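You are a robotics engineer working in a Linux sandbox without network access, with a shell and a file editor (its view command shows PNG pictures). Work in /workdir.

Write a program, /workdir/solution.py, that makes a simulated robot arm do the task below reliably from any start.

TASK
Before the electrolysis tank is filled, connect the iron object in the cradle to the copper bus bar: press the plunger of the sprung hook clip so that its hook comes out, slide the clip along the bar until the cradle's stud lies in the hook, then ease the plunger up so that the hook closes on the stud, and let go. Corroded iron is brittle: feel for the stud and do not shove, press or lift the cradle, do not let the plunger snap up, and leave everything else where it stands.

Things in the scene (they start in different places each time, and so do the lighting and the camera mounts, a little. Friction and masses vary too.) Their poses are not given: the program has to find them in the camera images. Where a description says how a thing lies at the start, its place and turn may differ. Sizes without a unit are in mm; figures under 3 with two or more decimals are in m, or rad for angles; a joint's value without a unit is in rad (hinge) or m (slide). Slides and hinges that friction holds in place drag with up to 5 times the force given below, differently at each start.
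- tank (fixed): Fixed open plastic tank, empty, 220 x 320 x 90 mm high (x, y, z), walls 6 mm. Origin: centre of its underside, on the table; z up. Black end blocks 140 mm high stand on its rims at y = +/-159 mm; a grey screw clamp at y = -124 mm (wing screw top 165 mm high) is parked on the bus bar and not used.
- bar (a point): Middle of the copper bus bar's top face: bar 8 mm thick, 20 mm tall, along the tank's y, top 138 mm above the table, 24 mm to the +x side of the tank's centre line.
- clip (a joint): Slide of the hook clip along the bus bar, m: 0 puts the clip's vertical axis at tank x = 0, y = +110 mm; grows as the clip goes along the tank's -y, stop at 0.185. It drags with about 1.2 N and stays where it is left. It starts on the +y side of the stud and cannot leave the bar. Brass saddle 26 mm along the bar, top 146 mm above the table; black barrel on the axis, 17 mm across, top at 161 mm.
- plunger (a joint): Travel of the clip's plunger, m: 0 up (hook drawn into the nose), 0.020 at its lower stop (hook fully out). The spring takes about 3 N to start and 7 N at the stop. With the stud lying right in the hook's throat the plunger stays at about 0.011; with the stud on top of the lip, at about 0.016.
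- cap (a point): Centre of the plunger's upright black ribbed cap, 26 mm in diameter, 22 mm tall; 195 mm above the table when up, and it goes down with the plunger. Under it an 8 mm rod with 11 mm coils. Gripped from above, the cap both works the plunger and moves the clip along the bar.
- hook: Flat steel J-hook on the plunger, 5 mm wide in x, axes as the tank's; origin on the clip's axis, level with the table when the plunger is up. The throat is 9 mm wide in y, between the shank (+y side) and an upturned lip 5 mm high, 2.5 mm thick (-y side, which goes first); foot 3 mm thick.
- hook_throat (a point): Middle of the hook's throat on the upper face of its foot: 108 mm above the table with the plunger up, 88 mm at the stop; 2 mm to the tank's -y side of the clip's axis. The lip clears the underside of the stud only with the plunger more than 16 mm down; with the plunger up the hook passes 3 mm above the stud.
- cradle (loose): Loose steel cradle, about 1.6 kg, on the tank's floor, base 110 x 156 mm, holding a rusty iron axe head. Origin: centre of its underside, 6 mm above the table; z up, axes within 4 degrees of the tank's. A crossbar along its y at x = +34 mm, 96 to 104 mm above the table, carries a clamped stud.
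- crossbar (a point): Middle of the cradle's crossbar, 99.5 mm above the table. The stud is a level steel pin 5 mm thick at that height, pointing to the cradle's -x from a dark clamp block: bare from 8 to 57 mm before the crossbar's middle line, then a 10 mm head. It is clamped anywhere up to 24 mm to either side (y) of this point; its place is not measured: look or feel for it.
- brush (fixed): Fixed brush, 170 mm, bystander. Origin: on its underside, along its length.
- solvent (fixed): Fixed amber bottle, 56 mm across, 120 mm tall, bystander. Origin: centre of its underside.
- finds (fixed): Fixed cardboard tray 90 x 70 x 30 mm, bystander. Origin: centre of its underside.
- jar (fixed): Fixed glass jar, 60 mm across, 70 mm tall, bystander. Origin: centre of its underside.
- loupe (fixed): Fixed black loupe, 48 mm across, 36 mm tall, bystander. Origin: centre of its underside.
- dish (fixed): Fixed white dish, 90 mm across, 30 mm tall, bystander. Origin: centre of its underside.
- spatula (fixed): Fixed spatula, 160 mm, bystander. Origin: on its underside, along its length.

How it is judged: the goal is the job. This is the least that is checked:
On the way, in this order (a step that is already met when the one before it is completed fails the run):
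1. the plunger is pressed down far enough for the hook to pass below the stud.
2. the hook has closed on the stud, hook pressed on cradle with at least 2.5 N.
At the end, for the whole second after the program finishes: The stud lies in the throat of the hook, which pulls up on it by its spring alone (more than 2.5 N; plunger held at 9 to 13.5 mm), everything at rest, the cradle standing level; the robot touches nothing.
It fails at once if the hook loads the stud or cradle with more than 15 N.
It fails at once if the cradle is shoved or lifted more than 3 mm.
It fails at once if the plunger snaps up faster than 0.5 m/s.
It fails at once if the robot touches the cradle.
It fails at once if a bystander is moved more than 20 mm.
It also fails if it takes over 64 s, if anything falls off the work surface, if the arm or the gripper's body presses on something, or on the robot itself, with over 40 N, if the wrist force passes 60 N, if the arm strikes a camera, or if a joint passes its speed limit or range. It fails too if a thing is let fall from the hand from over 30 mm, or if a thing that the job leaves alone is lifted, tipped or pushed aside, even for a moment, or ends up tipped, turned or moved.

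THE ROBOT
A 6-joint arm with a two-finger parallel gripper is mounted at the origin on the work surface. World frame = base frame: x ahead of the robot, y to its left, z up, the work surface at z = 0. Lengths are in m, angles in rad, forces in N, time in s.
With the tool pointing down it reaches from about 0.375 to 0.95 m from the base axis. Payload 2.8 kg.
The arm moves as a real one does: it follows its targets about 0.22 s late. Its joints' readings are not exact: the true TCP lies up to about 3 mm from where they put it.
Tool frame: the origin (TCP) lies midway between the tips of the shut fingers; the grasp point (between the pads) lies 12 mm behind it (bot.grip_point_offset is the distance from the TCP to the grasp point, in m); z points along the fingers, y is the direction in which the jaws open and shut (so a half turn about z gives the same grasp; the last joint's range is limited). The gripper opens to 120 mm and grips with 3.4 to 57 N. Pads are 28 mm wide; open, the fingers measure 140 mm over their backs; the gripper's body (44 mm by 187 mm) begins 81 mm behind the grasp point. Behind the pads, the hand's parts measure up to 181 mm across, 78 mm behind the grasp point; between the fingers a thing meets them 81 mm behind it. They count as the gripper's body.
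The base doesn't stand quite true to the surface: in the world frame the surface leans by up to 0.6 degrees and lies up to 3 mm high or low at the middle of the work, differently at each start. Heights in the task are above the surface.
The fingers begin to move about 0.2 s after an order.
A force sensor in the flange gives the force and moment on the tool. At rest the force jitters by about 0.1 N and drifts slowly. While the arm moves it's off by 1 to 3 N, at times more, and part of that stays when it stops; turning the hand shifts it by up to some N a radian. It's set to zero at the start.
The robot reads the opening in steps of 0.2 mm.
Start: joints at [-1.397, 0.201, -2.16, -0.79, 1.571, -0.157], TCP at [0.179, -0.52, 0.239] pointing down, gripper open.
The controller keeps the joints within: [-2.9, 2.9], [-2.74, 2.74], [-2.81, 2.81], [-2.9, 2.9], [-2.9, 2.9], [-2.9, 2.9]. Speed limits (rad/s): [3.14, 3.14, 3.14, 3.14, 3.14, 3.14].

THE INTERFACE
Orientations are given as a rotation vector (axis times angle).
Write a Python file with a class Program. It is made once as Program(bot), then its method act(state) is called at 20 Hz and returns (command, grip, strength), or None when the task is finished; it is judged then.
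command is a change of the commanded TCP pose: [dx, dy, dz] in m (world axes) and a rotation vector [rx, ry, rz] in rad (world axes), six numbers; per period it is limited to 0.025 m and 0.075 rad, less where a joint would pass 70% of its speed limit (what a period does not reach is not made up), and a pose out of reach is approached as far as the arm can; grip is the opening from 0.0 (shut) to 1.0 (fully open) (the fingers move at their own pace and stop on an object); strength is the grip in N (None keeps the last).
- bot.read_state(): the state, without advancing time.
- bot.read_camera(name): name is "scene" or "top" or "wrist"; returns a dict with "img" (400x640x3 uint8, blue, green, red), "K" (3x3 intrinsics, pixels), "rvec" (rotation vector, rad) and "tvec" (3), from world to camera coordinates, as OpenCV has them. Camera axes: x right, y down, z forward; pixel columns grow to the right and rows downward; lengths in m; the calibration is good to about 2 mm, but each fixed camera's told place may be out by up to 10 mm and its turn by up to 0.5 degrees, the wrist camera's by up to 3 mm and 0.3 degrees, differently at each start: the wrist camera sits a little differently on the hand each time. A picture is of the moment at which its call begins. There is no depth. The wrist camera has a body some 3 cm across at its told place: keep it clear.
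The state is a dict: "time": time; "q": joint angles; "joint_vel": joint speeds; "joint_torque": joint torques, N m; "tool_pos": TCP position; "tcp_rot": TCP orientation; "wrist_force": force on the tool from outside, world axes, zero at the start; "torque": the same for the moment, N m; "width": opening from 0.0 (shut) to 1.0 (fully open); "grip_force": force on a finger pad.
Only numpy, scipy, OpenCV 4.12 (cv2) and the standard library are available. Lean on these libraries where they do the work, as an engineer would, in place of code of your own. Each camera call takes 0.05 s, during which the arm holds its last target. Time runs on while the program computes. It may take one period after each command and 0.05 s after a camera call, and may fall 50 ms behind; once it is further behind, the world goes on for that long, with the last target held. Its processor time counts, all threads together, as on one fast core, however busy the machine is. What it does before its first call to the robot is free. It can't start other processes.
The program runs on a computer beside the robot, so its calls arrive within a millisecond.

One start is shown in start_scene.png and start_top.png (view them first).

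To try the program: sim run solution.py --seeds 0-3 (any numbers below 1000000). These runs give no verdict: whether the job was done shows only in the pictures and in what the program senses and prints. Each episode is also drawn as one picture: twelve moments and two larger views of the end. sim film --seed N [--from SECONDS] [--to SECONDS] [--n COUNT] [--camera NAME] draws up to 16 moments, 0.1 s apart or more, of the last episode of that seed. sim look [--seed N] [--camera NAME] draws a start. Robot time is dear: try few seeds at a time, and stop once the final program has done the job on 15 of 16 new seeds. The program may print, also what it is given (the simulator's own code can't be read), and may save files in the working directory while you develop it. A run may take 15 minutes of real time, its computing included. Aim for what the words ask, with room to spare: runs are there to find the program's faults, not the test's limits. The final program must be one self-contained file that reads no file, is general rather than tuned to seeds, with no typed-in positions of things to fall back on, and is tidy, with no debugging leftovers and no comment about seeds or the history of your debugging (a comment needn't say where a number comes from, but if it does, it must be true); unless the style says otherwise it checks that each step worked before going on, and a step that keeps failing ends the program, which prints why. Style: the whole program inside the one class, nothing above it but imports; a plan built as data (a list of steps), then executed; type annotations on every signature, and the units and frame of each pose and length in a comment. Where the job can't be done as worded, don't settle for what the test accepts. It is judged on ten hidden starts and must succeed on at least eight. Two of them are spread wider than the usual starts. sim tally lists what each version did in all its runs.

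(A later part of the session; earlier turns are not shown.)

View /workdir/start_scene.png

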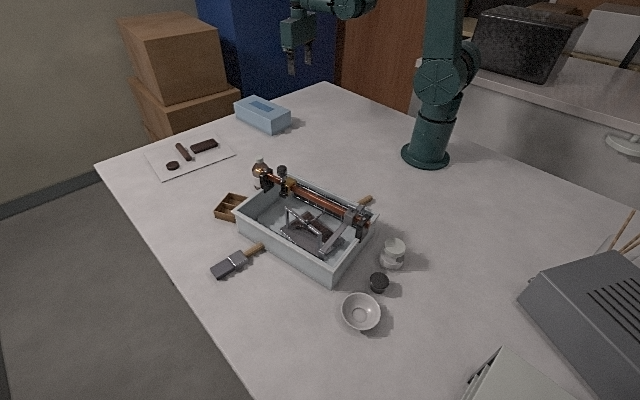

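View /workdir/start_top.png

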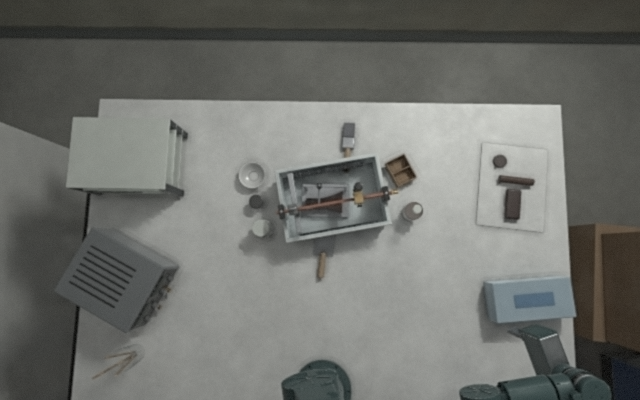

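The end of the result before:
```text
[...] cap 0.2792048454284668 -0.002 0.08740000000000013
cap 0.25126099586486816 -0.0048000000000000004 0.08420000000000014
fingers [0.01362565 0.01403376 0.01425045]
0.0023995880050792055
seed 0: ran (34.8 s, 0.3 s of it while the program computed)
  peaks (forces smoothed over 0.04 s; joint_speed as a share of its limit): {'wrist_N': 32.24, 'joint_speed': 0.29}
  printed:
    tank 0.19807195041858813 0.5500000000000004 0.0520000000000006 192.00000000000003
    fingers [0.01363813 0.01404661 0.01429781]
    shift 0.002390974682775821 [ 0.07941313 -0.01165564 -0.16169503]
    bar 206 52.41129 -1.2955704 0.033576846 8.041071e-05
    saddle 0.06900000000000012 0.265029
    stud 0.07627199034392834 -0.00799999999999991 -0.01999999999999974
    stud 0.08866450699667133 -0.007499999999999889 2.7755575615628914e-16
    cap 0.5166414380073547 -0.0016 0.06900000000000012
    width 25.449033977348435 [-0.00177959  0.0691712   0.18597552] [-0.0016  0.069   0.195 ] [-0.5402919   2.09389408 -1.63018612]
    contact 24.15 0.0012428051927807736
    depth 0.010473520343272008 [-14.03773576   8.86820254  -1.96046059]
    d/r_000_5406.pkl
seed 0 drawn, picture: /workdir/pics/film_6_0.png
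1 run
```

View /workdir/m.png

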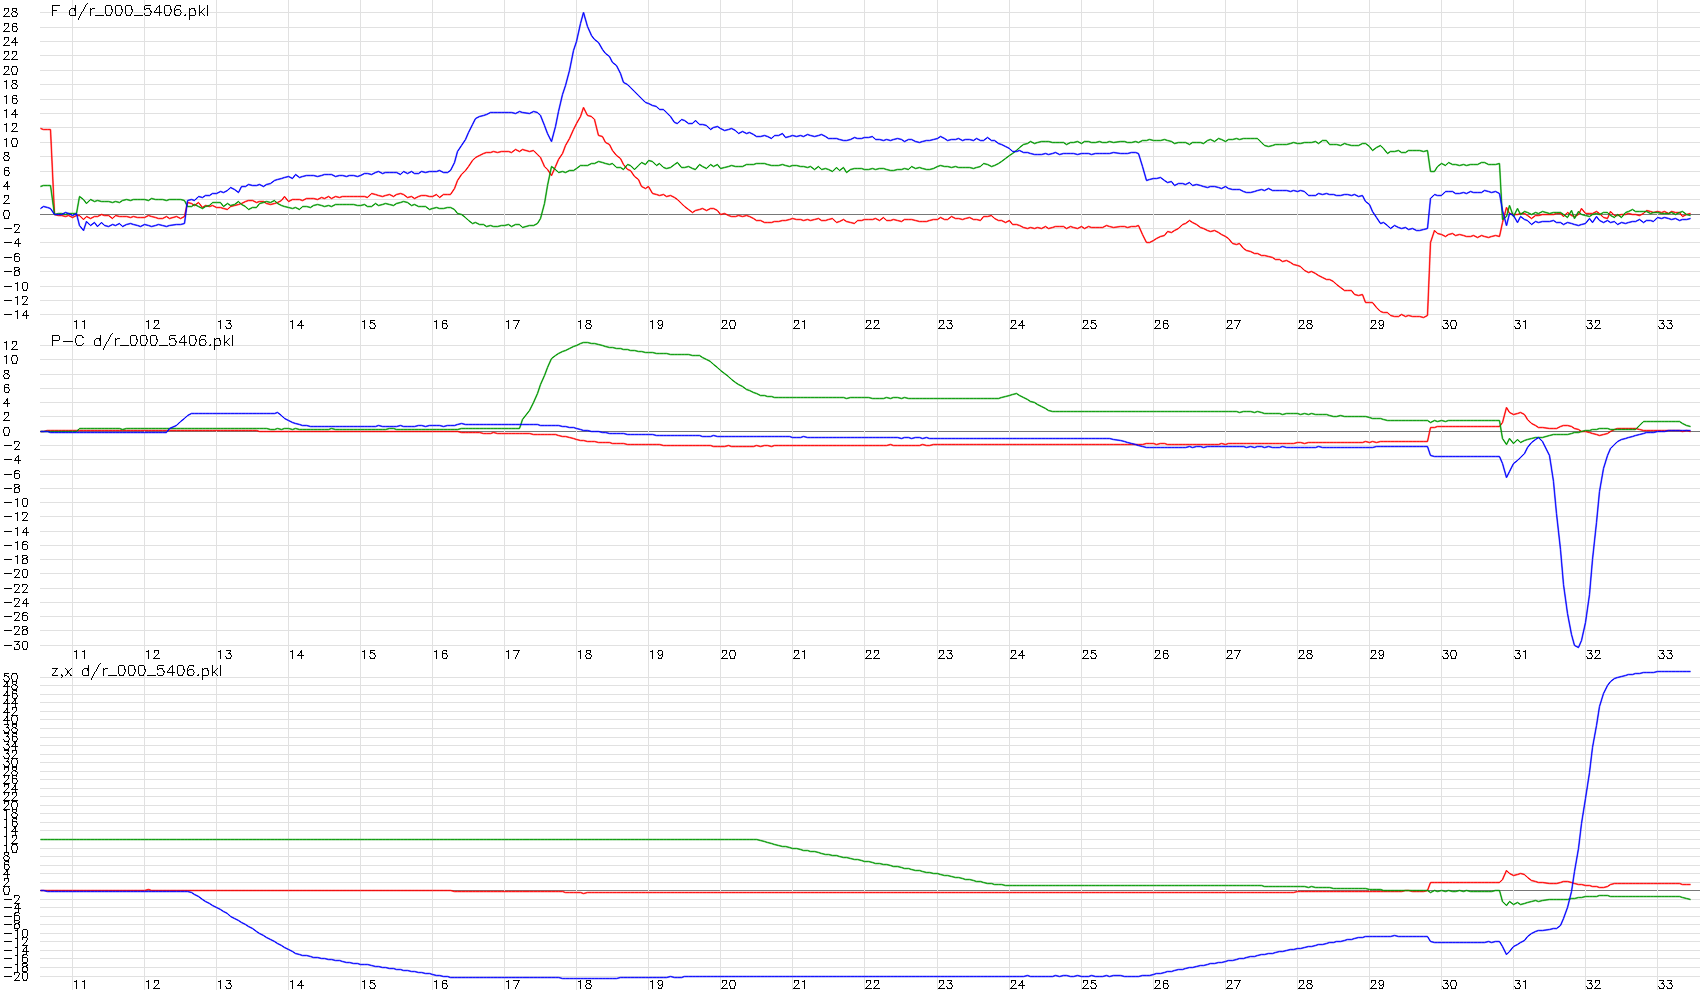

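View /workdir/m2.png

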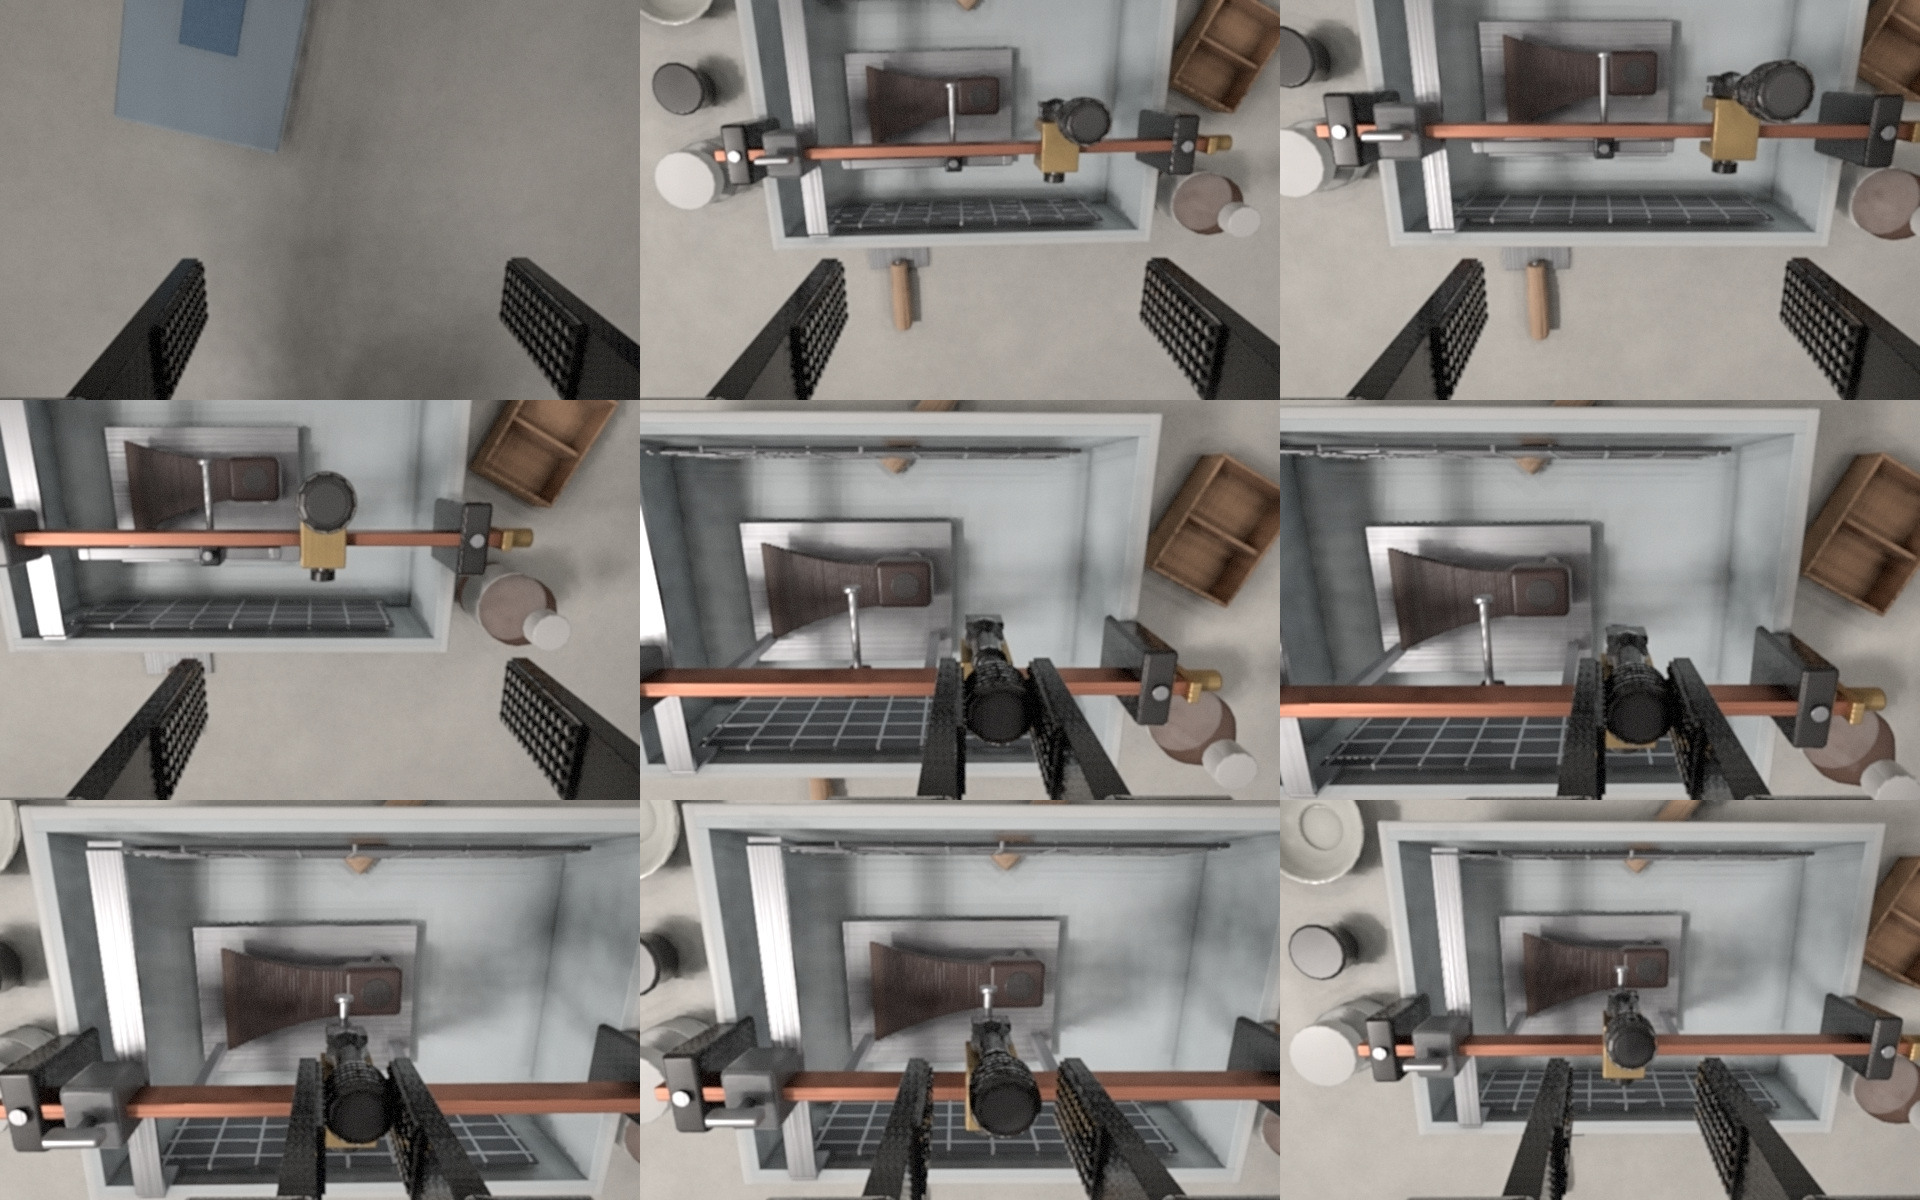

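```bash
cd /workdir; cat > dump.py <<'E'
import pickle,sys,glob,numpy as np
pics,log,v=pickle.load(open(sorted(glob.glob('d/r_*'))[int(sys.argv[1])],'rb'))
t=np.array([l[0]['time'] for l in log]);P=np.array([l[1] for l in log])*1000;F=np.array([l[2] for l in log])
C=np.cumsum([l[3][0] if l[3] else np.zeros(3) for l in log],0)*1000
i0=next(i for i,l in enumerate(log) if l[3] and l[3][1]==0)-4
C+=P[i0]-C[i0]
f=lambda a,n=2,w=6:' '.join(f'{x:{w}.{n}f}' for x in a)
for i in range(0,len(t),int(sys.argv[4])):
    if float(sys.argv[2])<=t[i]<=float(sys.argv[3]):
        s=log[i][0]; print(f'{t[i]:.2f}',f(P[i]-P[i0]),'|',f(C[i]-P[i0]),'|',f(F[i],1,5),'|',f((s['q']-log[i0][0]['q'])*1000,1),'|',f(s['joint_torque']-log[i0][0]['joint_torque'],1,5),f'{s["width"]*120:.1f} {s["grip_force"]:.0f}')
E
python3 dump.py 0 10.4 21 3; python3 dump.py 0 23.3 31.6 3
```

```text
10.45  -0.06   0.01   0.11 |   0.00  -0.00   0.00 |  12.0   3.9   0.6 |    0.0   -0.2    0.1    0.2    0.0   -0.0 |   0.4   0.0   0.1   0.0   0.0   0.0 49.9 0
10.60   0.02  -0.02  -0.06 |   0.00  -0.00   0.00 |  11.7   4.0   1.0 |    0.0    0.1   -0.0   -0.0    0.0   -0.1 |  -0.2   0.0   0.1  -0.0   0.0  -0.0 49.9 0
10.75   0.06  -0.05  -0.11 |   0.00  -0.00   0.00 |   0.0   0.0   0.0 |    0.0    0.1   -0.1   -0.1    0.0   -0.0 |  -0.8   0.0   0.0   0.0   0.0   0.0 49.9 0
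10.90   0.06  -0.06  -0.14 |   0.00  -0.00   0.00 |  -0.3   0.0   0.2 |    0.1    0.2   -0.1   -0.1    0.0   -0.1 |  -1.3   0.0   0.0  -0.0  -0.0   0.0 49.9 0
11.05   0.11  -0.06  -0.18 |   0.00  -0.00   0.00 |  -0.2   0.1   0.0 |    0.0    0.2   -0.2   -0.1    0.0   -0.1 |  -1.9   0.0  -0.0  -0.0  -0.0   0.0 32.3 0
11.20   0.15   0.33  -0.21 |   0.00  -0.00   0.00 |  -0.3   1.5  -1.0 |   -0.3    0.4   -0.1   -0.3   -0.9   -0.3 |  -2.1  -0.3  -0.1   0.1  -0.1   0.1 25.7 8
11.35   0.12   0.33  -0.14 |   0.00  -0.00   0.00 |  -0.3   1.9  -1.7 |   -0.1    0.4   -0.0   -0.3   -1.2   -0.2 |  -2.1  -0.3  -0.3   0.1  -0.0   0.0 25.7 8
11.50   0.14   0.35  -0.17 |   0.00  -0.00   0.00 |  -0.2   1.7  -1.7 |   -0.2    0.4   -0.1   -0.4   -1.1   -0.2 |  -2.0  -0.3  -0.5   0.1  -0.1   0.1 25.7 8
11.65   0.14   0.36  -0.17 |   0.00  -0.00   0.00 |  -0.3   1.6  -1.3 |   -0.2    0.4   -0.1   -0.4   -1.1   -0.2 |  -2.1  -0.3  -0.6   0.1  -0.0   0.0 25.7 8
11.80   0.15   0.35  -0.18 |   0.00  -0.00   0.00 |  -0.5   1.9  -1.3 |   -0.2    0.4   -0.1   -0.3   -1.1   -0.3 |  -2.1  -0.3  -0.7   0.1  -0.1   0.0 25.4 30
11.95   0.13   0.36  -0.17 |   0.00  -0.00   0.00 |  -0.5   2.1  -1.7 |   -0.2    0.4   -0.1   -0.4   -1.1   -0.3 |  -2.1  -0.3  -1.0   0.1  -0.0   0.0 25.4 30
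12.10   0.14   0.35  -0.15 |   0.00  -0.00   0.00 |  -0.3   2.1  -1.7 |   -0.2    0.4   -0.1   -0.4   -1.1   -0.3 |  -2.1  -0.3  -1.1   0.1  -0.1   0.0 25.4 30
12.25   0.14   0.35  -0.18 |   0.00  -0.00   0.00 |  -0.5   2.0  -1.5 |   -0.2    0.4   -0.1   -0.4   -1.1   -0.3 |  -2.1  -0.3  -1.1   0.1  -0.1   0.0 25.4 30
12.45   0.14   0.34  -0.17 |   0.00  -0.00  -1.00 |  -0.4   2.1  -1.5 |   -0.2    0.4   -0.1   -0.4   -1.1   -0.3 |  -2.1  -0.1  -1.1   0.1  -0.0   0.0 25.4 30
12.60   0.05   0.37  -0.27 |   0.00  -0.00  -2.50 |   1.6   1.0   2.0 |   -0.1    0.8   -0.4   -1.8   -1.1   -0.3 |  -2.2   1.4  -0.4   0.2   0.2   0.1 25.4 30
12.75   0.07   0.36  -1.45 |   0.00  -0.00  -4.00 |   1.6   1.1   2.5 |   -0.1    3.6   -1.4   -5.7   -1.1   -0.3 |  -2.4   1.6  -0.7   0.3   0.4   0.1 25.4 30
12.90   0.08   0.38  -2.95 |   0.00  -0.00  -5.50 |   1.0   1.1   2.6 |   -0.2    7.2   -2.4   -9.9   -1.1   -0.3 |  -2.7   1.5  -0.9   0.4   0.6   0.2 25.4 30
13.05   0.09   0.35  -4.49 |   0.00  -0.00  -7.00 |   0.9   1.6   3.1 |   -0.2   10.8   -3.4  -14.5   -1.1   -0.3 |  -3.0   1.7  -1.1   0.5   0.9   0.3 25.4 30
13.20   0.05   0.34  -5.95 |   0.00  -0.00  -8.50 |   1.1   1.2   3.7 |   -0.2   14.4   -4.4  -19.1   -1.0    0.1 |  -3.3   1.7  -1.2   0.5   1.1   0.0 25.4 30
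13.35   0.06   0.36  -7.47 |   0.00  -0.00 -10.00 |   1.5   1.4   3.9 |   -0.2   18.1   -5.5  -23.8   -1.0    0.1 |  -3.5   1.8  -1.4   0.6   1.4   0.0 25.4 30
13.50   0.05   0.34  -8.96 |   0.00  -0.00 -11.50 |   1.8   1.0   4.0 |   -0.2   21.7   -6.5  -28.5   -0.9    0.1 |  -3.8   1.9  -1.5   0.6   1.3  -0.1 25.4 30
13.65   0.03   0.34 -10.46 |   0.00  -0.00 -13.00 |   1.7   1.7   3.9 |   -0.2   25.4   -7.5  -33.1   -0.8    0.1 |  -4.0   2.0  -1.7   0.7   1.4  -0.1 25.4 30
13.80   0.02   0.30 -11.96 |   0.00  -0.00 -14.50 |   1.5   1.9   4.6 |   -0.2   29.1   -8.5  -37.8   -0.7    0.1 |  -4.1   2.0  -1.8   0.7   1.4  -0.1 25.4 30
13.95  -0.01   0.32 -13.42 |   0.00  -0.00 -15.25 |   2.5   1.0   5.0 |   -0.2   32.7   -9.5  -42.5   -0.7    0.1 |  -4.0   2.0  -1.9   0.7   1.4  -0.1 25.4 30
14.10  -0.01   0.33 -14.60 |   0.00  -0.00 -15.62 |   2.1   0.9   5.5 |   -0.3   35.6  -10.3  -46.2   -0.7    0.1 |  -4.1   1.6  -1.9   0.7   1.5  -0.1 25.4 30
14.25  -0.02   0.31 -15.23 |   0.00  -0.00 -16.00 |   2.2   1.0   5.4 |   -0.2   37.2  -10.7  -48.3   -0.7    0.1 |  -4.0   1.9  -1.9   0.8   1.4  -0.1 25.4 30
14.40  -0.02   0.31 -15.66 |   0.00  -0.00 -16.38 |   2.1   1.4   5.2 |   -0.2   38.3  -11.0  -49.7   -0.6    0.1 |  -4.0   2.0  -1.9   0.8   1.5  -0.1 25.4 30
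14.55  -0.03   0.31 -16.06 |   0.00  -0.00 -16.75 |   2.4   1.2   5.5 |   -0.2   39.3  -11.3  -51.0   -0.7    0.1 |  -4.1   2.0  -1.9   0.8   1.5  -0.2 25.4 30
14.70  -0.01   0.30 -16.43 |   0.00  -0.00 -17.12 |   2.3   1.3   5.4 |   -0.2   40.2  -11.5  -52.1   -0.6    0.1 |  -4.1   2.0  -2.0   0.8   1.4  -0.1 25.4 30
14.85  -0.01   0.31 -16.80 |   0.00  -0.00 -17.50 |   2.4   1.4   5.4 |   -0.2   41.1  -11.8  -53.3   -0.6    0.1 |  -4.1   2.0  -2.0   0.8   1.4  -0.1 25.4 30
15.00  -0.03   0.30 -17.19 |   0.00  -0.00 -17.88 |   2.5   1.3   5.3 |   -0.2   42.1  -12.0  -54.5   -0.6    0.1 |  -4.1   2.0  -2.0   0.8   1.5  -0.1 25.4 30
15.15  -0.04   0.30 -17.53 |   0.00  -0.00 -18.25 |   2.9   1.1   5.6 |   -0.2   42.9  -12.2  -55.6   -0.6    0.1 |  -4.1   2.1  -2.0   0.7   1.4  -0.1 25.4 30
15.30  -0.02   0.31 -17.92 |   0.00  -0.00 -18.62 |   2.5   1.4   5.7 |   -0.2   43.9  -12.5  -56.8   -0.7    0.1 |  -4.1   2.1  -2.0   0.8   1.4  -0.1 25.4 30
15.45  -0.03   0.32 -18.28 |   0.00  -0.00 -19.00 |   2.5   1.2   5.8 |   -0.2   44.8  -12.7  -58.0   -0.7    0.1 |  -4.1   2.1  -2.0   0.8   1.5  -0.1 25.4 30
15.60  -0.06   0.29 -18.65 |   0.00  -0.00 -19.38 |   2.8   1.7   5.9 |   -0.2   45.7  -12.9  -59.2   -0.6    0.1 |  -4.1   2.1  -2.0   0.8   1.4  -0.1 25.4 30
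15.75  -0.04   0.31 -19.03 |   0.00  -0.00 -19.75 |   2.2   1.4   5.7 |   -0.2   46.7  -13.1  -60.3   -0.6    0.1 |  -4.0   2.1  -2.0   0.8   1.4  -0.2 25.4 30
15.90  -0.04   0.29 -19.41 |   0.00  -0.00 -20.12 |   2.5   1.0   5.8 |   -0.2   47.6  -13.4  -61.4   -0.6    0.1 |  -4.1   2.1  -2.0   0.8   1.4  -0.2 25.4 30
16.05  -0.06   0.27 -19.76 |   0.00  -0.00 -20.50 |   2.8   0.9   5.9 |   -0.2   48.5  -13.6  -62.7   -0.6    0.1 |  -4.1   2.1  -2.0   0.8   1.4  -0.1 25.4 30
16.20  -0.04   0.28 -20.11 |   0.00  -0.00 -20.88 |   2.7   0.9   5.8 |   -0.2   49.4  -13.9  -63.9   -0.6    0.1 |  -4.1   2.1  -2.0   0.8   1.4  -0.1 25.4 30
16.35  -0.10   0.29 -20.33 |   0.00  -0.00 -21.25 |   4.6   0.1   8.7 |   -0.1   50.1  -14.1  -65.1   -0.7    0.1 |  -4.1   3.1  -2.0   0.8   1.5  -0.2 25.4 30
16.50  -0.18   0.34 -20.38 |   0.00  -0.00 -21.38 |   6.7  -0.8  11.4 |   -0.1   50.4  -14.4  -66.5   -0.7    0.1 |  -4.1   4.3  -1.9   0.9   1.4  -0.1 25.4 30
16.65  -0.23   0.34 -20.42 |   0.00  -0.00 -21.38 |   8.2  -1.4  13.5 |   -0.1   50.7  -14.7  -67.5   -0.7    0.1 |  -4.1   5.1  -1.9   0.9   1.4  -0.1 25.4 30
16.80  -0.26   0.34 -20.41 |   0.00  -0.00 -21.38 |   8.5  -1.6  14.1 |   -0.0   50.7  -14.7  -67.7   -0.8    0.1 |  -4.1   5.3  -1.8   0.9   1.5  -0.1 25.4 30
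16.95  -0.25   0.36 -20.41 |   0.00  -0.00 -21.38 |   8.6  -1.6  14.2 |   -0.1   50.7  -14.8  -67.8   -0.8    0.1 |  -4.1   5.4  -1.8   0.9   1.4  -0.2 25.4 30
17.10  -0.26   0.35 -20.42 |   0.00  -0.00 -21.38 |   8.6  -1.7  14.2 |   -0.1   50.7  -14.8  -67.8   -0.8    0.1 |  -4.1   5.4  -1.8   0.9   1.4  -0.1 25.4 30
17.25  -0.26   0.36 -20.40 |   0.05  -1.25 -21.35 |   9.0  -1.8  14.1 |   -0.1   50.7  -14.8  -67.9   -0.7    0.1 |  -4.1   5.4  -1.8   0.9   1.5  -0.1 25.4 30
17.45  -0.26   0.34 -20.40 |   0.17  -5.00 -21.28 |   8.3  -1.3  14.1 |   -0.1   50.7  -15.0  -68.2   -0.7    0.1 |   1.9   3.0  -2.2   1.1   1.4   0.3 25.4 30
17.60  -0.14   0.20 -20.43 |   0.28  -8.75 -21.24 |   6.2   3.9  11.2 |    1.5   50.9  -15.9  -70.3   -4.1    3.7 |   4.4  -3.0  -3.4   1.5   1.4   0.2 25.4 30
17.75  -0.25  -1.62 -20.39 |   0.38 -12.50 -21.20 |   7.6   5.8  14.3 |    5.7   50.5  -17.5  -72.6   -6.4    9.0 |   5.6  -9.5  -4.2   2.0   1.4   0.2 25.4 30
17.90  -0.37  -4.62 -20.50 |   0.52 -16.25 -21.07 |  10.6   6.0  20.0 |   11.3   49.9  -19.8  -75.0   -7.7   14.9 |   6.2 -16.1  -4.8   2.4   1.4   0.2 25.4 30
18.05  -0.53  -7.70 -20.59 |   0.71 -20.00 -20.84 |  13.6   6.7  26.5 |   17.2   49.4  -22.0  -77.4   -9.1   21.3 |   6.6 -23.5  -5.5   3.0   1.4   0.2 25.4 30
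18.20  -0.52 -11.42 -20.58 |   0.92 -23.75 -20.59 |  13.6   7.0  24.8 |   23.3   47.9  -24.6  -78.5   -8.9   27.7 |   6.4 -22.3  -5.6   3.0   1.4   0.2 25.4 30
18.35  -0.48 -15.47 -20.52 |   1.09 -27.50 -20.38 |  10.8   7.2  23.0 |   29.7   46.1  -27.3  -79.1   -8.1   34.0 |   6.1 -23.4  -5.8   3.0   1.5   0.2 25.4 30
18.50  -0.46 -19.50 -20.46 |   1.24 -31.25 -20.19 |   8.9   7.0  21.1 |   36.2   44.4  -29.8  -79.7   -7.3   40.3 |   5.9 -24.2  -5.9   3.0   1.4   0.1 25.4 30
18.65  -0.42 -23.51 -20.41 |   1.35 -35.00 -20.04 |   7.0   6.2  18.4 |   42.7   42.7  -32.3  -80.2   -6.6   46.6 |   5.6 -25.0  -6.1   3.1   1.5   0.2 25.4 30
18.80  -0.40 -27.44 -20.36 |   1.44 -38.75 -19.92 |   5.3   6.2  17.1 |   49.1   41.2  -34.6  -80.8   -6.1   53.0 |   5.3 -25.6  -6.2   3.0   1.5   0.1 25.4 30
18.95  -0.37 -31.43 -20.33 |   1.50 -42.50 -19.82 |   3.5   7.0  15.5 |   55.8   39.7  -36.9  -81.4   -5.7   59.4 |   5.2 -26.1  -6.3   3.0   1.4   0.1 25.4 30
19.10  -0.34 -35.30 -20.31 |   1.55 -46.25 -19.74 |   2.7   6.8  15.0 |   62.3   38.3  -39.0  -82.0   -5.3   65.9 |   5.1 -26.5  -6.4   3.0   1.4   0.1 25.4 30
19.25  -0.37 -39.13 -20.27 |   1.59 -50.00 -19.67 |   2.5   6.3  14.1 |   68.8   37.1  -41.0  -82.7   -5.1   72.3 |   5.0 -26.8  -6.5   3.0   1.5   0.1 25.4 30
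19.40  -0.37 -42.98 -20.24 |   1.62 -53.75 -19.61 |   2.0   7.1  12.6 |   75.4   35.8  -43.0  -83.3   -4.9   78.9 |   4.9 -27.0  -6.5   3.0   1.4   0.1 25.4 30
19.55  -0.37 -46.80 -20.21 |   1.64 -57.50 -19.56 |   0.7   6.6  12.7 |   82.0   34.6  -44.9  -84.0   -4.8   85.5 |   4.8 -27.2  -6.5   3.0   1.5   0.1 25.4 30
19.70  -0.38 -50.60 -20.18 |   1.64 -61.18 -19.51 |   0.6   6.8  12.4 |   88.5   33.5  -46.7  -84.6   -4.7   92.0 |   4.8 -27.3  -6.6   3.0   1.4   0.2 25.4 30
19.85  -0.42 -54.39 -20.16 |   1.65 -64.15 -19.47 |   0.7   6.9  11.8 |   95.1   32.5  -48.3  -85.1   -4.5   98.6 |   4.6 -27.4  -6.6   3.0   1.5   0.1 25.4 30
20.00  -0.41 -57.80 -20.15 |   1.66 -66.32 -19.44 |  -0.1   6.4  12.0 |  101.1   31.6  -49.8  -85.5   -4.5  104.5 |   4.5 -27.4  -6.6   3.0   1.4   0.1 25.4 30
20.15  -0.42 -60.56 -20.13 |   1.66 -67.81 -19.40 |  -0.4   6.7  11.9 |  105.9   30.8  -51.0  -86.0   -4.4  109.3 |   4.4 -27.5  -6.6   3.0   1.4   0.1 25.4 30
20.30  -0.44 -62.57 -20.12 |   1.65 -68.80 -19.37 |  -0.3   6.6  11.5 |  109.5   30.3  -51.8  -86.2   -4.3  112.8 |   4.4 -27.6  -6.6   3.0   1.4   0.1 25.4 30
20.45  -0.47 -63.99 -20.07 |   1.65 -69.43 -19.35 |  -0.6   6.9  11.0 |  112.0   29.9  -52.3  -86.3   -4.3  115.3 |   4.4 -27.6  -6.6   3.0   1.4   0.1 25.4 30
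20.60  -0.44 -64.92 -20.12 |   1.63 -69.88 -19.33 |  -1.2   7.0  11.0 |  113.6   29.8  -52.6  -86.3   -4.2  116.9 |   4.4 -27.7  -6.6   3.0   1.5   0.1 25.4 30
20.75  -0.45 -65.56 -20.09 |   1.61 -70.33 -19.31 |  -1.1   6.8  10.9 |  114.7   29.6  -52.8  -86.4   -4.3  118.1 |   4.4 -27.8  -6.6   3.0   1.4   0.1 25.4 30
20.90  -0.44 -66.02 -20.07 |   1.60 -70.78 -19.29 |  -0.9   6.8  10.7 |  115.5   29.4  -53.0  -86.4   -4.3  119.0 |   4.5 -27.8  -6.6   3.0   1.4   0.1 25.4 30
23.30  -0.48 -73.32 -20.04 |   1.41 -77.98 -19.04 |  -0.6   6.4  10.5 |  128.6   27.7  -55.2  -86.2   -4.3  132.0 |   4.5 -28.0  -6.4   2.9   1.4   0.1 25.4 30
23.45  -0.48 -73.79 -20.03 |   1.40 -78.43 -19.03 |  -0.4   6.5  10.4 |  129.4   27.6  -55.3  -86.2   -4.3  132.7 |   4.5 -28.0  -6.3   2.9   1.4   0.1 25.4 30
23.60  -0.49 -74.25 -20.02 |   1.39 -78.88 -19.02 |  -0.8   6.7  10.3 |  130.2   27.5  -55.5  -86.2   -4.3  133.6 |   4.5 -28.1  -6.3   2.9   1.5   0.1 25.4 30
23.75  -0.51 -74.71 -20.01 |   1.39 -79.33 -19.00 |  -0.2   6.6  10.2 |  131.1   27.4  -55.6  -86.1   -4.3  134.4 |   4.5 -28.1  -6.3   2.9   1.4   0.1 25.4 30
23.90  -0.48 -74.98 -20.05 |   1.37 -79.78 -19.00 |  -0.9   7.3   9.7 |  131.7   27.4  -55.7  -86.1   -4.7  135.2 |   4.8 -28.2  -6.4   2.9   1.4   0.1 25.4 30
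24.05  -0.47 -75.04 -20.03 |   1.36 -80.23 -19.00 |  -1.4   8.4   8.8 |  132.2   27.4  -55.6  -86.2   -5.6  135.9 |   5.3 -28.5  -6.5   2.9   1.4   0.1 25.4 30
24.20  -0.48 -75.11 -20.00 |   1.35 -79.88 -19.01 |  -1.8   9.6   8.6 |  132.7   27.4  -55.6  -86.3   -6.4  136.7 |   5.9 -28.6  -6.6   2.8   1.4   0.2 25.4 30
24.35  -0.46 -75.14 -20.02 |   1.35 -79.13 -19.01 |  -2.0   9.9   8.3 |  132.8   27.4  -55.6  -86.3   -6.6  136.9 |   4.9 -28.4  -6.5   2.8   1.5   0.1 25.4 30
24.50  -0.46 -75.14 -20.02 |   1.35 -78.38 -19.01 |  -1.8  10.1   8.4 |  132.8   27.4  -55.6  -86.2   -6.6  137.0 |   1.7 -27.9  -6.1   2.9   1.5  -0.2 25.4 30
24.65  -0.48 -75.14 -19.98 |   1.35 -77.88 -19.01 |  -1.7   9.9   8.6 |  132.8   27.3  -55.6  -86.3   -6.6  136.9 |  -1.8 -27.3  -5.7   3.0   1.4  -0.7 25.4 30
24.80  -0.49 -75.13 -19.98 |   1.35 -77.88 -19.01 |  -2.0   9.6   8.5 |  132.8   27.3  -55.6  -86.3   -6.6  137.0 |  -4.2 -27.0  -5.3   3.0   1.4  -1.2 25.4 30
24.95  -0.49 -75.13 -19.97 |   1.35 -77.88 -19.01 |  -1.9  10.1   8.4 |  132.8   27.3  -55.6  -86.3   -6.6  136.9 |  -4.7 -26.9  -5.2   3.0   1.4  -1.3 25.4 30
25.10  -0.48 -75.15 -19.99 |   1.35 -77.88 -19.01 |  -1.7  10.1   8.5 |  132.8   27.3  -55.6  -86.3   -6.6  136.9 |  -4.8 -26.9  -5.2   3.0   1.4  -1.4 25.4 30
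25.25  -0.46 -75.15 -20.02 |   1.35 -77.88 -19.01 |  -1.9  10.0   8.4 |  132.9   27.4  -55.6  -86.2   -6.6  136.9 |  -4.8 -26.9  -5.2   3.1   1.4  -1.4 25.4 30
25.40  -0.45 -75.14 -20.02 |   1.35 -77.88 -19.01 |  -1.8  10.1   8.4 |  132.8   27.4  -55.7  -86.3   -6.6  136.9 |  -4.8 -26.8  -5.2   3.1   1.4  -1.4 25.4 30
25.60  -0.47 -75.11 -20.00 |   1.35 -77.88 -18.56 |  -1.7  10.1   8.5 |  132.8   27.4  -55.6  -86.3   -6.6  136.9 |  -4.9 -27.4  -5.2   3.1   1.4  -1.4 25.4 30
25.75  -0.47 -75.12 -20.01 |   1.35 -77.88 -18.11 |  -1.8  10.1   8.5 |  132.8   27.4  -55.6  -86.3   -6.6  136.9 |  -4.8 -30.8  -4.8   3.6   1.4  -1.4 25.4 30
25.90  -0.42 -75.16 -19.91 |   1.35 -77.88 -17.66 |  -4.0  10.3   4.7 |  132.8   27.0  -55.7  -86.0   -6.5  136.9 |  -4.9 -30.4  -4.3   4.4   1.5  -1.4 25.4 30
26.05  -0.44 -75.16 -19.45 |   1.35 -77.88 -17.21 |  -3.4  10.2   5.0 |  132.8   25.9  -55.9  -85.8   -6.5  136.9 |  -4.9 -30.7  -3.7   5.3   1.4  -1.4 25.4 30
26.20  -0.45 -75.15 -19.00 |   1.35 -77.88 -16.76 |  -2.4  10.2   4.4 |  132.8   24.9  -56.1  -85.5   -6.5  136.9 |  -4.9 -30.8  -3.2   6.2   1.4  -1.4 25.4 30
26.35  -0.46 -75.16 -18.52 |   1.35 -77.88 -16.31 |  -2.0  10.0   4.2 |  132.8   23.8  -56.3  -85.4   -6.5  136.9 |  -4.9 -30.9  -2.6   7.1   1.4  -1.4 25.4 30
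26.50  -0.51 -75.13 -18.04 |   1.35 -77.88 -15.86 |  -0.9   9.7   4.4 |  132.8   22.7  -56.4  -85.1   -6.6  136.9 |  -4.9 -31.0  -2.0   8.0   1.4  -1.4 25.4 30
26.65  -0.46 -75.13 -17.61 |   1.35 -77.88 -15.41 |  -1.8  10.0   3.9 |  132.8   21.5  -56.3  -83.8   -6.6  136.9 |  -4.9 -30.9  -1.4   7.9   1.4  -1.4 25.4 30
26.80  -0.46 -75.17 -17.14 |   1.35 -77.88 -14.96 |  -2.4  10.4   3.8 |  132.8   20.3  -56.1  -82.6   -6.5  136.9 |  -4.9 -30.9  -0.9   7.9   1.4  -1.4 25.4 30
26.95  -0.43 -75.15 -16.71 |   1.35 -77.88 -14.51 |  -2.9  10.4   3.6 |  132.8   19.1  -56.0  -81.5   -6.5  136.9 |  -4.9 -30.8  -0.2   8.0   1.4  -1.4 25.4 30
27.10  -0.42 -75.16 -16.24 |   1.35 -77.88 -14.06 |  -4.1  10.3   3.4 |  132.8   17.9  -55.9  -80.3   -6.5  136.9 |  -4.9 -30.8   0.3   8.2   1.5  -1.4 25.4 30
27.25  -0.42 -75.15 -15.77 |   1.35 -77.88 -13.61 |  -4.7  10.5   3.1 |  132.7   16.7  -55.8  -79.2   -6.4  136.9 |  -4.8 -30.7   0.9   8.3   1.4  -1.4 25.4 30
27.40  -0.36 -75.18 -15.37 |   1.35 -77.88 -13.16 |  -5.5  10.5   3.2 |  132.8   15.6  -55.7  -78.0   -6.5  136.9 |  -4.8 -30.6   1.5   8.4   1.5  -1.4 25.4 30
27.55  -0.37 -75.43 -14.92 |   1.35 -77.88 -12.71 |  -5.7   9.5   3.3 |  132.9   14.3  -55.6  -76.8   -5.8  136.8 |  -4.9 -30.6   2.1   8.5   1.5  -1.4 25.4 30
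27.70  -0.33 -75.44 -14.47 |   1.35 -77.88 -12.26 |  -6.2   9.7   3.2 |  132.8   13.1  -55.5  -75.6   -5.6  136.8 |  -4.8 -30.5   2.7   8.6   1.5  -1.4 25.4 30
27.85  -0.35 -75.44 -14.02 |   1.35 -77.88 -11.81 |  -6.4   9.6   3.2 |  132.8   12.0  -55.3  -74.4   -5.5  136.9 |  -4.8 -30.5   3.3   8.6   1.4  -1.4 25.4 30
28.00  -0.29 -75.45 -13.60 |   1.35 -77.88 -11.36 |  -7.1   9.8   3.2 |  132.8   10.8  -55.3  -73.3   -5.6  136.9 |  -4.8 -30.4   4.0   8.8   1.4  -1.4 25.4 30
28.15  -0.28 -75.49 -13.15 |   1.35 -77.88 -10.91 |  -8.1  10.0   2.6 |  132.8    9.6  -55.2  -72.1   -5.5  136.9 |  -4.8 -30.3   4.6   8.9   1.4  -1.4 25.4 30
28.30  -0.28 -75.48 -12.67 |   1.35 -77.88 -10.46 |  -8.5   9.8   2.9 |  132.8    8.4  -55.0  -71.0   -5.5  136.8 |  -4.9 -30.3   5.2   9.0   1.4  -1.4 25.4 30
28.45  -0.27 -75.62 -12.24 |   1.35 -77.88 -10.01 |  -9.1   9.7   2.8 |  132.9    7.3  -54.9  -69.8   -5.0  136.9 |  -4.9 -30.2   5.8   9.1   1.4  -1.4 25.4 30
28.60  -0.21 -75.73 -11.85 |   1.35 -77.88  -9.56 | -10.2   9.6   2.6 |  132.9    6.1  -54.9  -68.6   -4.7  136.9 |  -4.9 -30.1   6.4   9.2   1.4  -1.4 25.4 30
28.75  -0.21 -75.75 -11.38 |   1.35 -77.88  -9.11 | -10.6   9.6   2.6 |  132.9    4.9  -54.7  -67.5   -4.7  136.9 |  -4.9 -30.0   7.1   9.3   1.5  -1.4 25.4 30
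28.90  -0.22 -75.76 -10.91 |   1.35 -77.88  -8.66 | -11.2   9.8   2.6 |  132.9    3.8  -54.6  -66.4   -4.6  136.9 |  -4.9 -30.0   7.6   9.4   1.4  -1.4 25.4 30
29.05  -0.15 -76.10 -10.74 |   1.35 -77.88  -8.51 | -12.2   8.8   0.3 |  133.1    3.0  -54.1  -64.3   -3.7  136.9 |  -4.9 -31.0   6.7   9.2   1.4  -1.4 25.4 30
29.20  -0.13 -76.27 -10.64 |   1.35 -77.88  -8.51 | -13.6   9.1  -1.2 |  133.1    2.5  -53.9  -63.1   -3.2  136.9 |  -4.8 -31.7   6.8   9.1   1.4  -1.4 25.4 30
29.35  -0.12 -76.33 -10.59 |   1.35 -77.88  -8.51 | -14.2   8.7  -1.5 |  133.1    2.4  -53.8  -62.7   -2.9  137.0 |  -4.8 -31.9   6.8   9.1   1.4  -1.4 25.4 30
29.50  -0.07 -76.33 -10.64 |   1.35 -77.88  -8.51 | -14.3   8.6  -1.9 |  133.1    2.4  -53.8  -62.5   -3.0  136.9 |  -4.8 -32.0   6.8   9.1   1.4  -1.4 25.4 30
29.65  -0.10 -76.32 -10.63 |   1.35 -77.88  -8.51 | -14.3   8.8  -2.2 |  133.1    2.4  -53.8  -62.5   -2.9  136.9 |  -4.9 -32.1   6.8   9.1   1.4  -1.4 25.4 30
29.80  -0.06 -76.35 -10.66 |   1.35 -77.88  -8.51 | -14.0   8.9  -2.0 |  133.1    2.4  -53.8  -62.5   -2.9  136.9 |  -4.9 -32.1   6.8   9.1   1.4  -1.4 25.4 30
29.95   2.01 -76.47 -12.04 |   1.35 -77.88  -8.51 |  -2.7   6.6   2.6 |  133.3    1.9  -55.6  -57.9   -5.3  137.5 |  -4.8 -31.2   6.8   7.5   1.5  -1.5 26.2 3
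30.10   2.00 -76.39 -12.03 |   1.35 -77.88  -8.51 |  -2.9   7.2   3.2 |  133.2    1.9  -55.6  -58.0   -5.2  137.4 |  -4.8 -31.2   6.8   7.5   1.5  -1.4 25.9 3
30.25   1.99 -76.39 -12.05 |   1.35 -77.88  -8.51 |  -2.9   6.8   2.9 |  133.2    2.0  -55.6  -58.0   -5.2  137.5 |  -4.9 -31.2   6.8   7.5   1.4  -1.4 25.9 3
30.40   1.99 -76.42 -12.02 |   1.35 -77.88  -8.51 |  -3.1   6.8   3.1 |  133.2    1.9  -55.6  -58.0   -5.1  137.4 |  -4.9 -31.2   6.8   7.5   1.4  -1.4 26.2 3
30.55   2.02 -76.43 -12.07 |   1.35 -77.88  -8.51 |  -3.0   7.2   3.0 |  133.2    2.0  -55.6  -58.0   -5.2  137.4 |  -4.9 -31.2   6.8   7.5   1.4  -1.3 25.9 3
30.70   2.00 -76.43 -12.07 |   1.35 -77.88  -8.51 |  -3.1   6.9   3.1 |  133.2    2.0  -55.6  -58.0   -5.1  137.4 |  -4.9 -31.2   6.8   7.5   1.5  -1.4 26.2 3
30.85   2.61 -78.96 -13.06 |   1.35 -77.88  -8.51 |  -1.1  -0.7   0.5 |  134.2    2.2  -56.7  -55.7    2.1  137.4 |  -4.9 -32.3   7.1   6.6   1.0  -1.4 32.3 0
31.00   3.63 -79.58 -13.01 |   1.35 -77.88  -8.51 |  -0.0  -0.4  -0.1 |  134.6   -0.2  -57.2  -50.5    2.4  135.9 |  -5.7 -32.4  12.9   6.6   0.5  -1.5 49.0 0
31.15   3.75 -79.22 -11.59 |   1.35 -77.88  -8.51 |   0.1   0.3  -0.7 |  134.1   -3.8  -56.9  -47.4    2.0  135.0 |  -5.7 -33.0  16.1   5.9  -0.1  -1.5 49.9 0
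31.30   2.10 -78.71  -9.61 |   1.35 -77.88  -8.51 |  -0.2   0.3  -1.1 |  134.1   -5.6  -54.0  -46.6    1.9  134.4 |  -5.7 -33.3  15.1   6.0  -0.6  -1.5 49.9 0
31.50   1.67 -78.47  -9.00 |   1.35 -77.88  -5.54 |  -0.0   0.1  -1.0 |  134.2   -6.3  -52.9  -45.9    1.2  134.0 |  -5.7 -33.7  15.5   6.0  -0.8  -1.5 49.9 0
```

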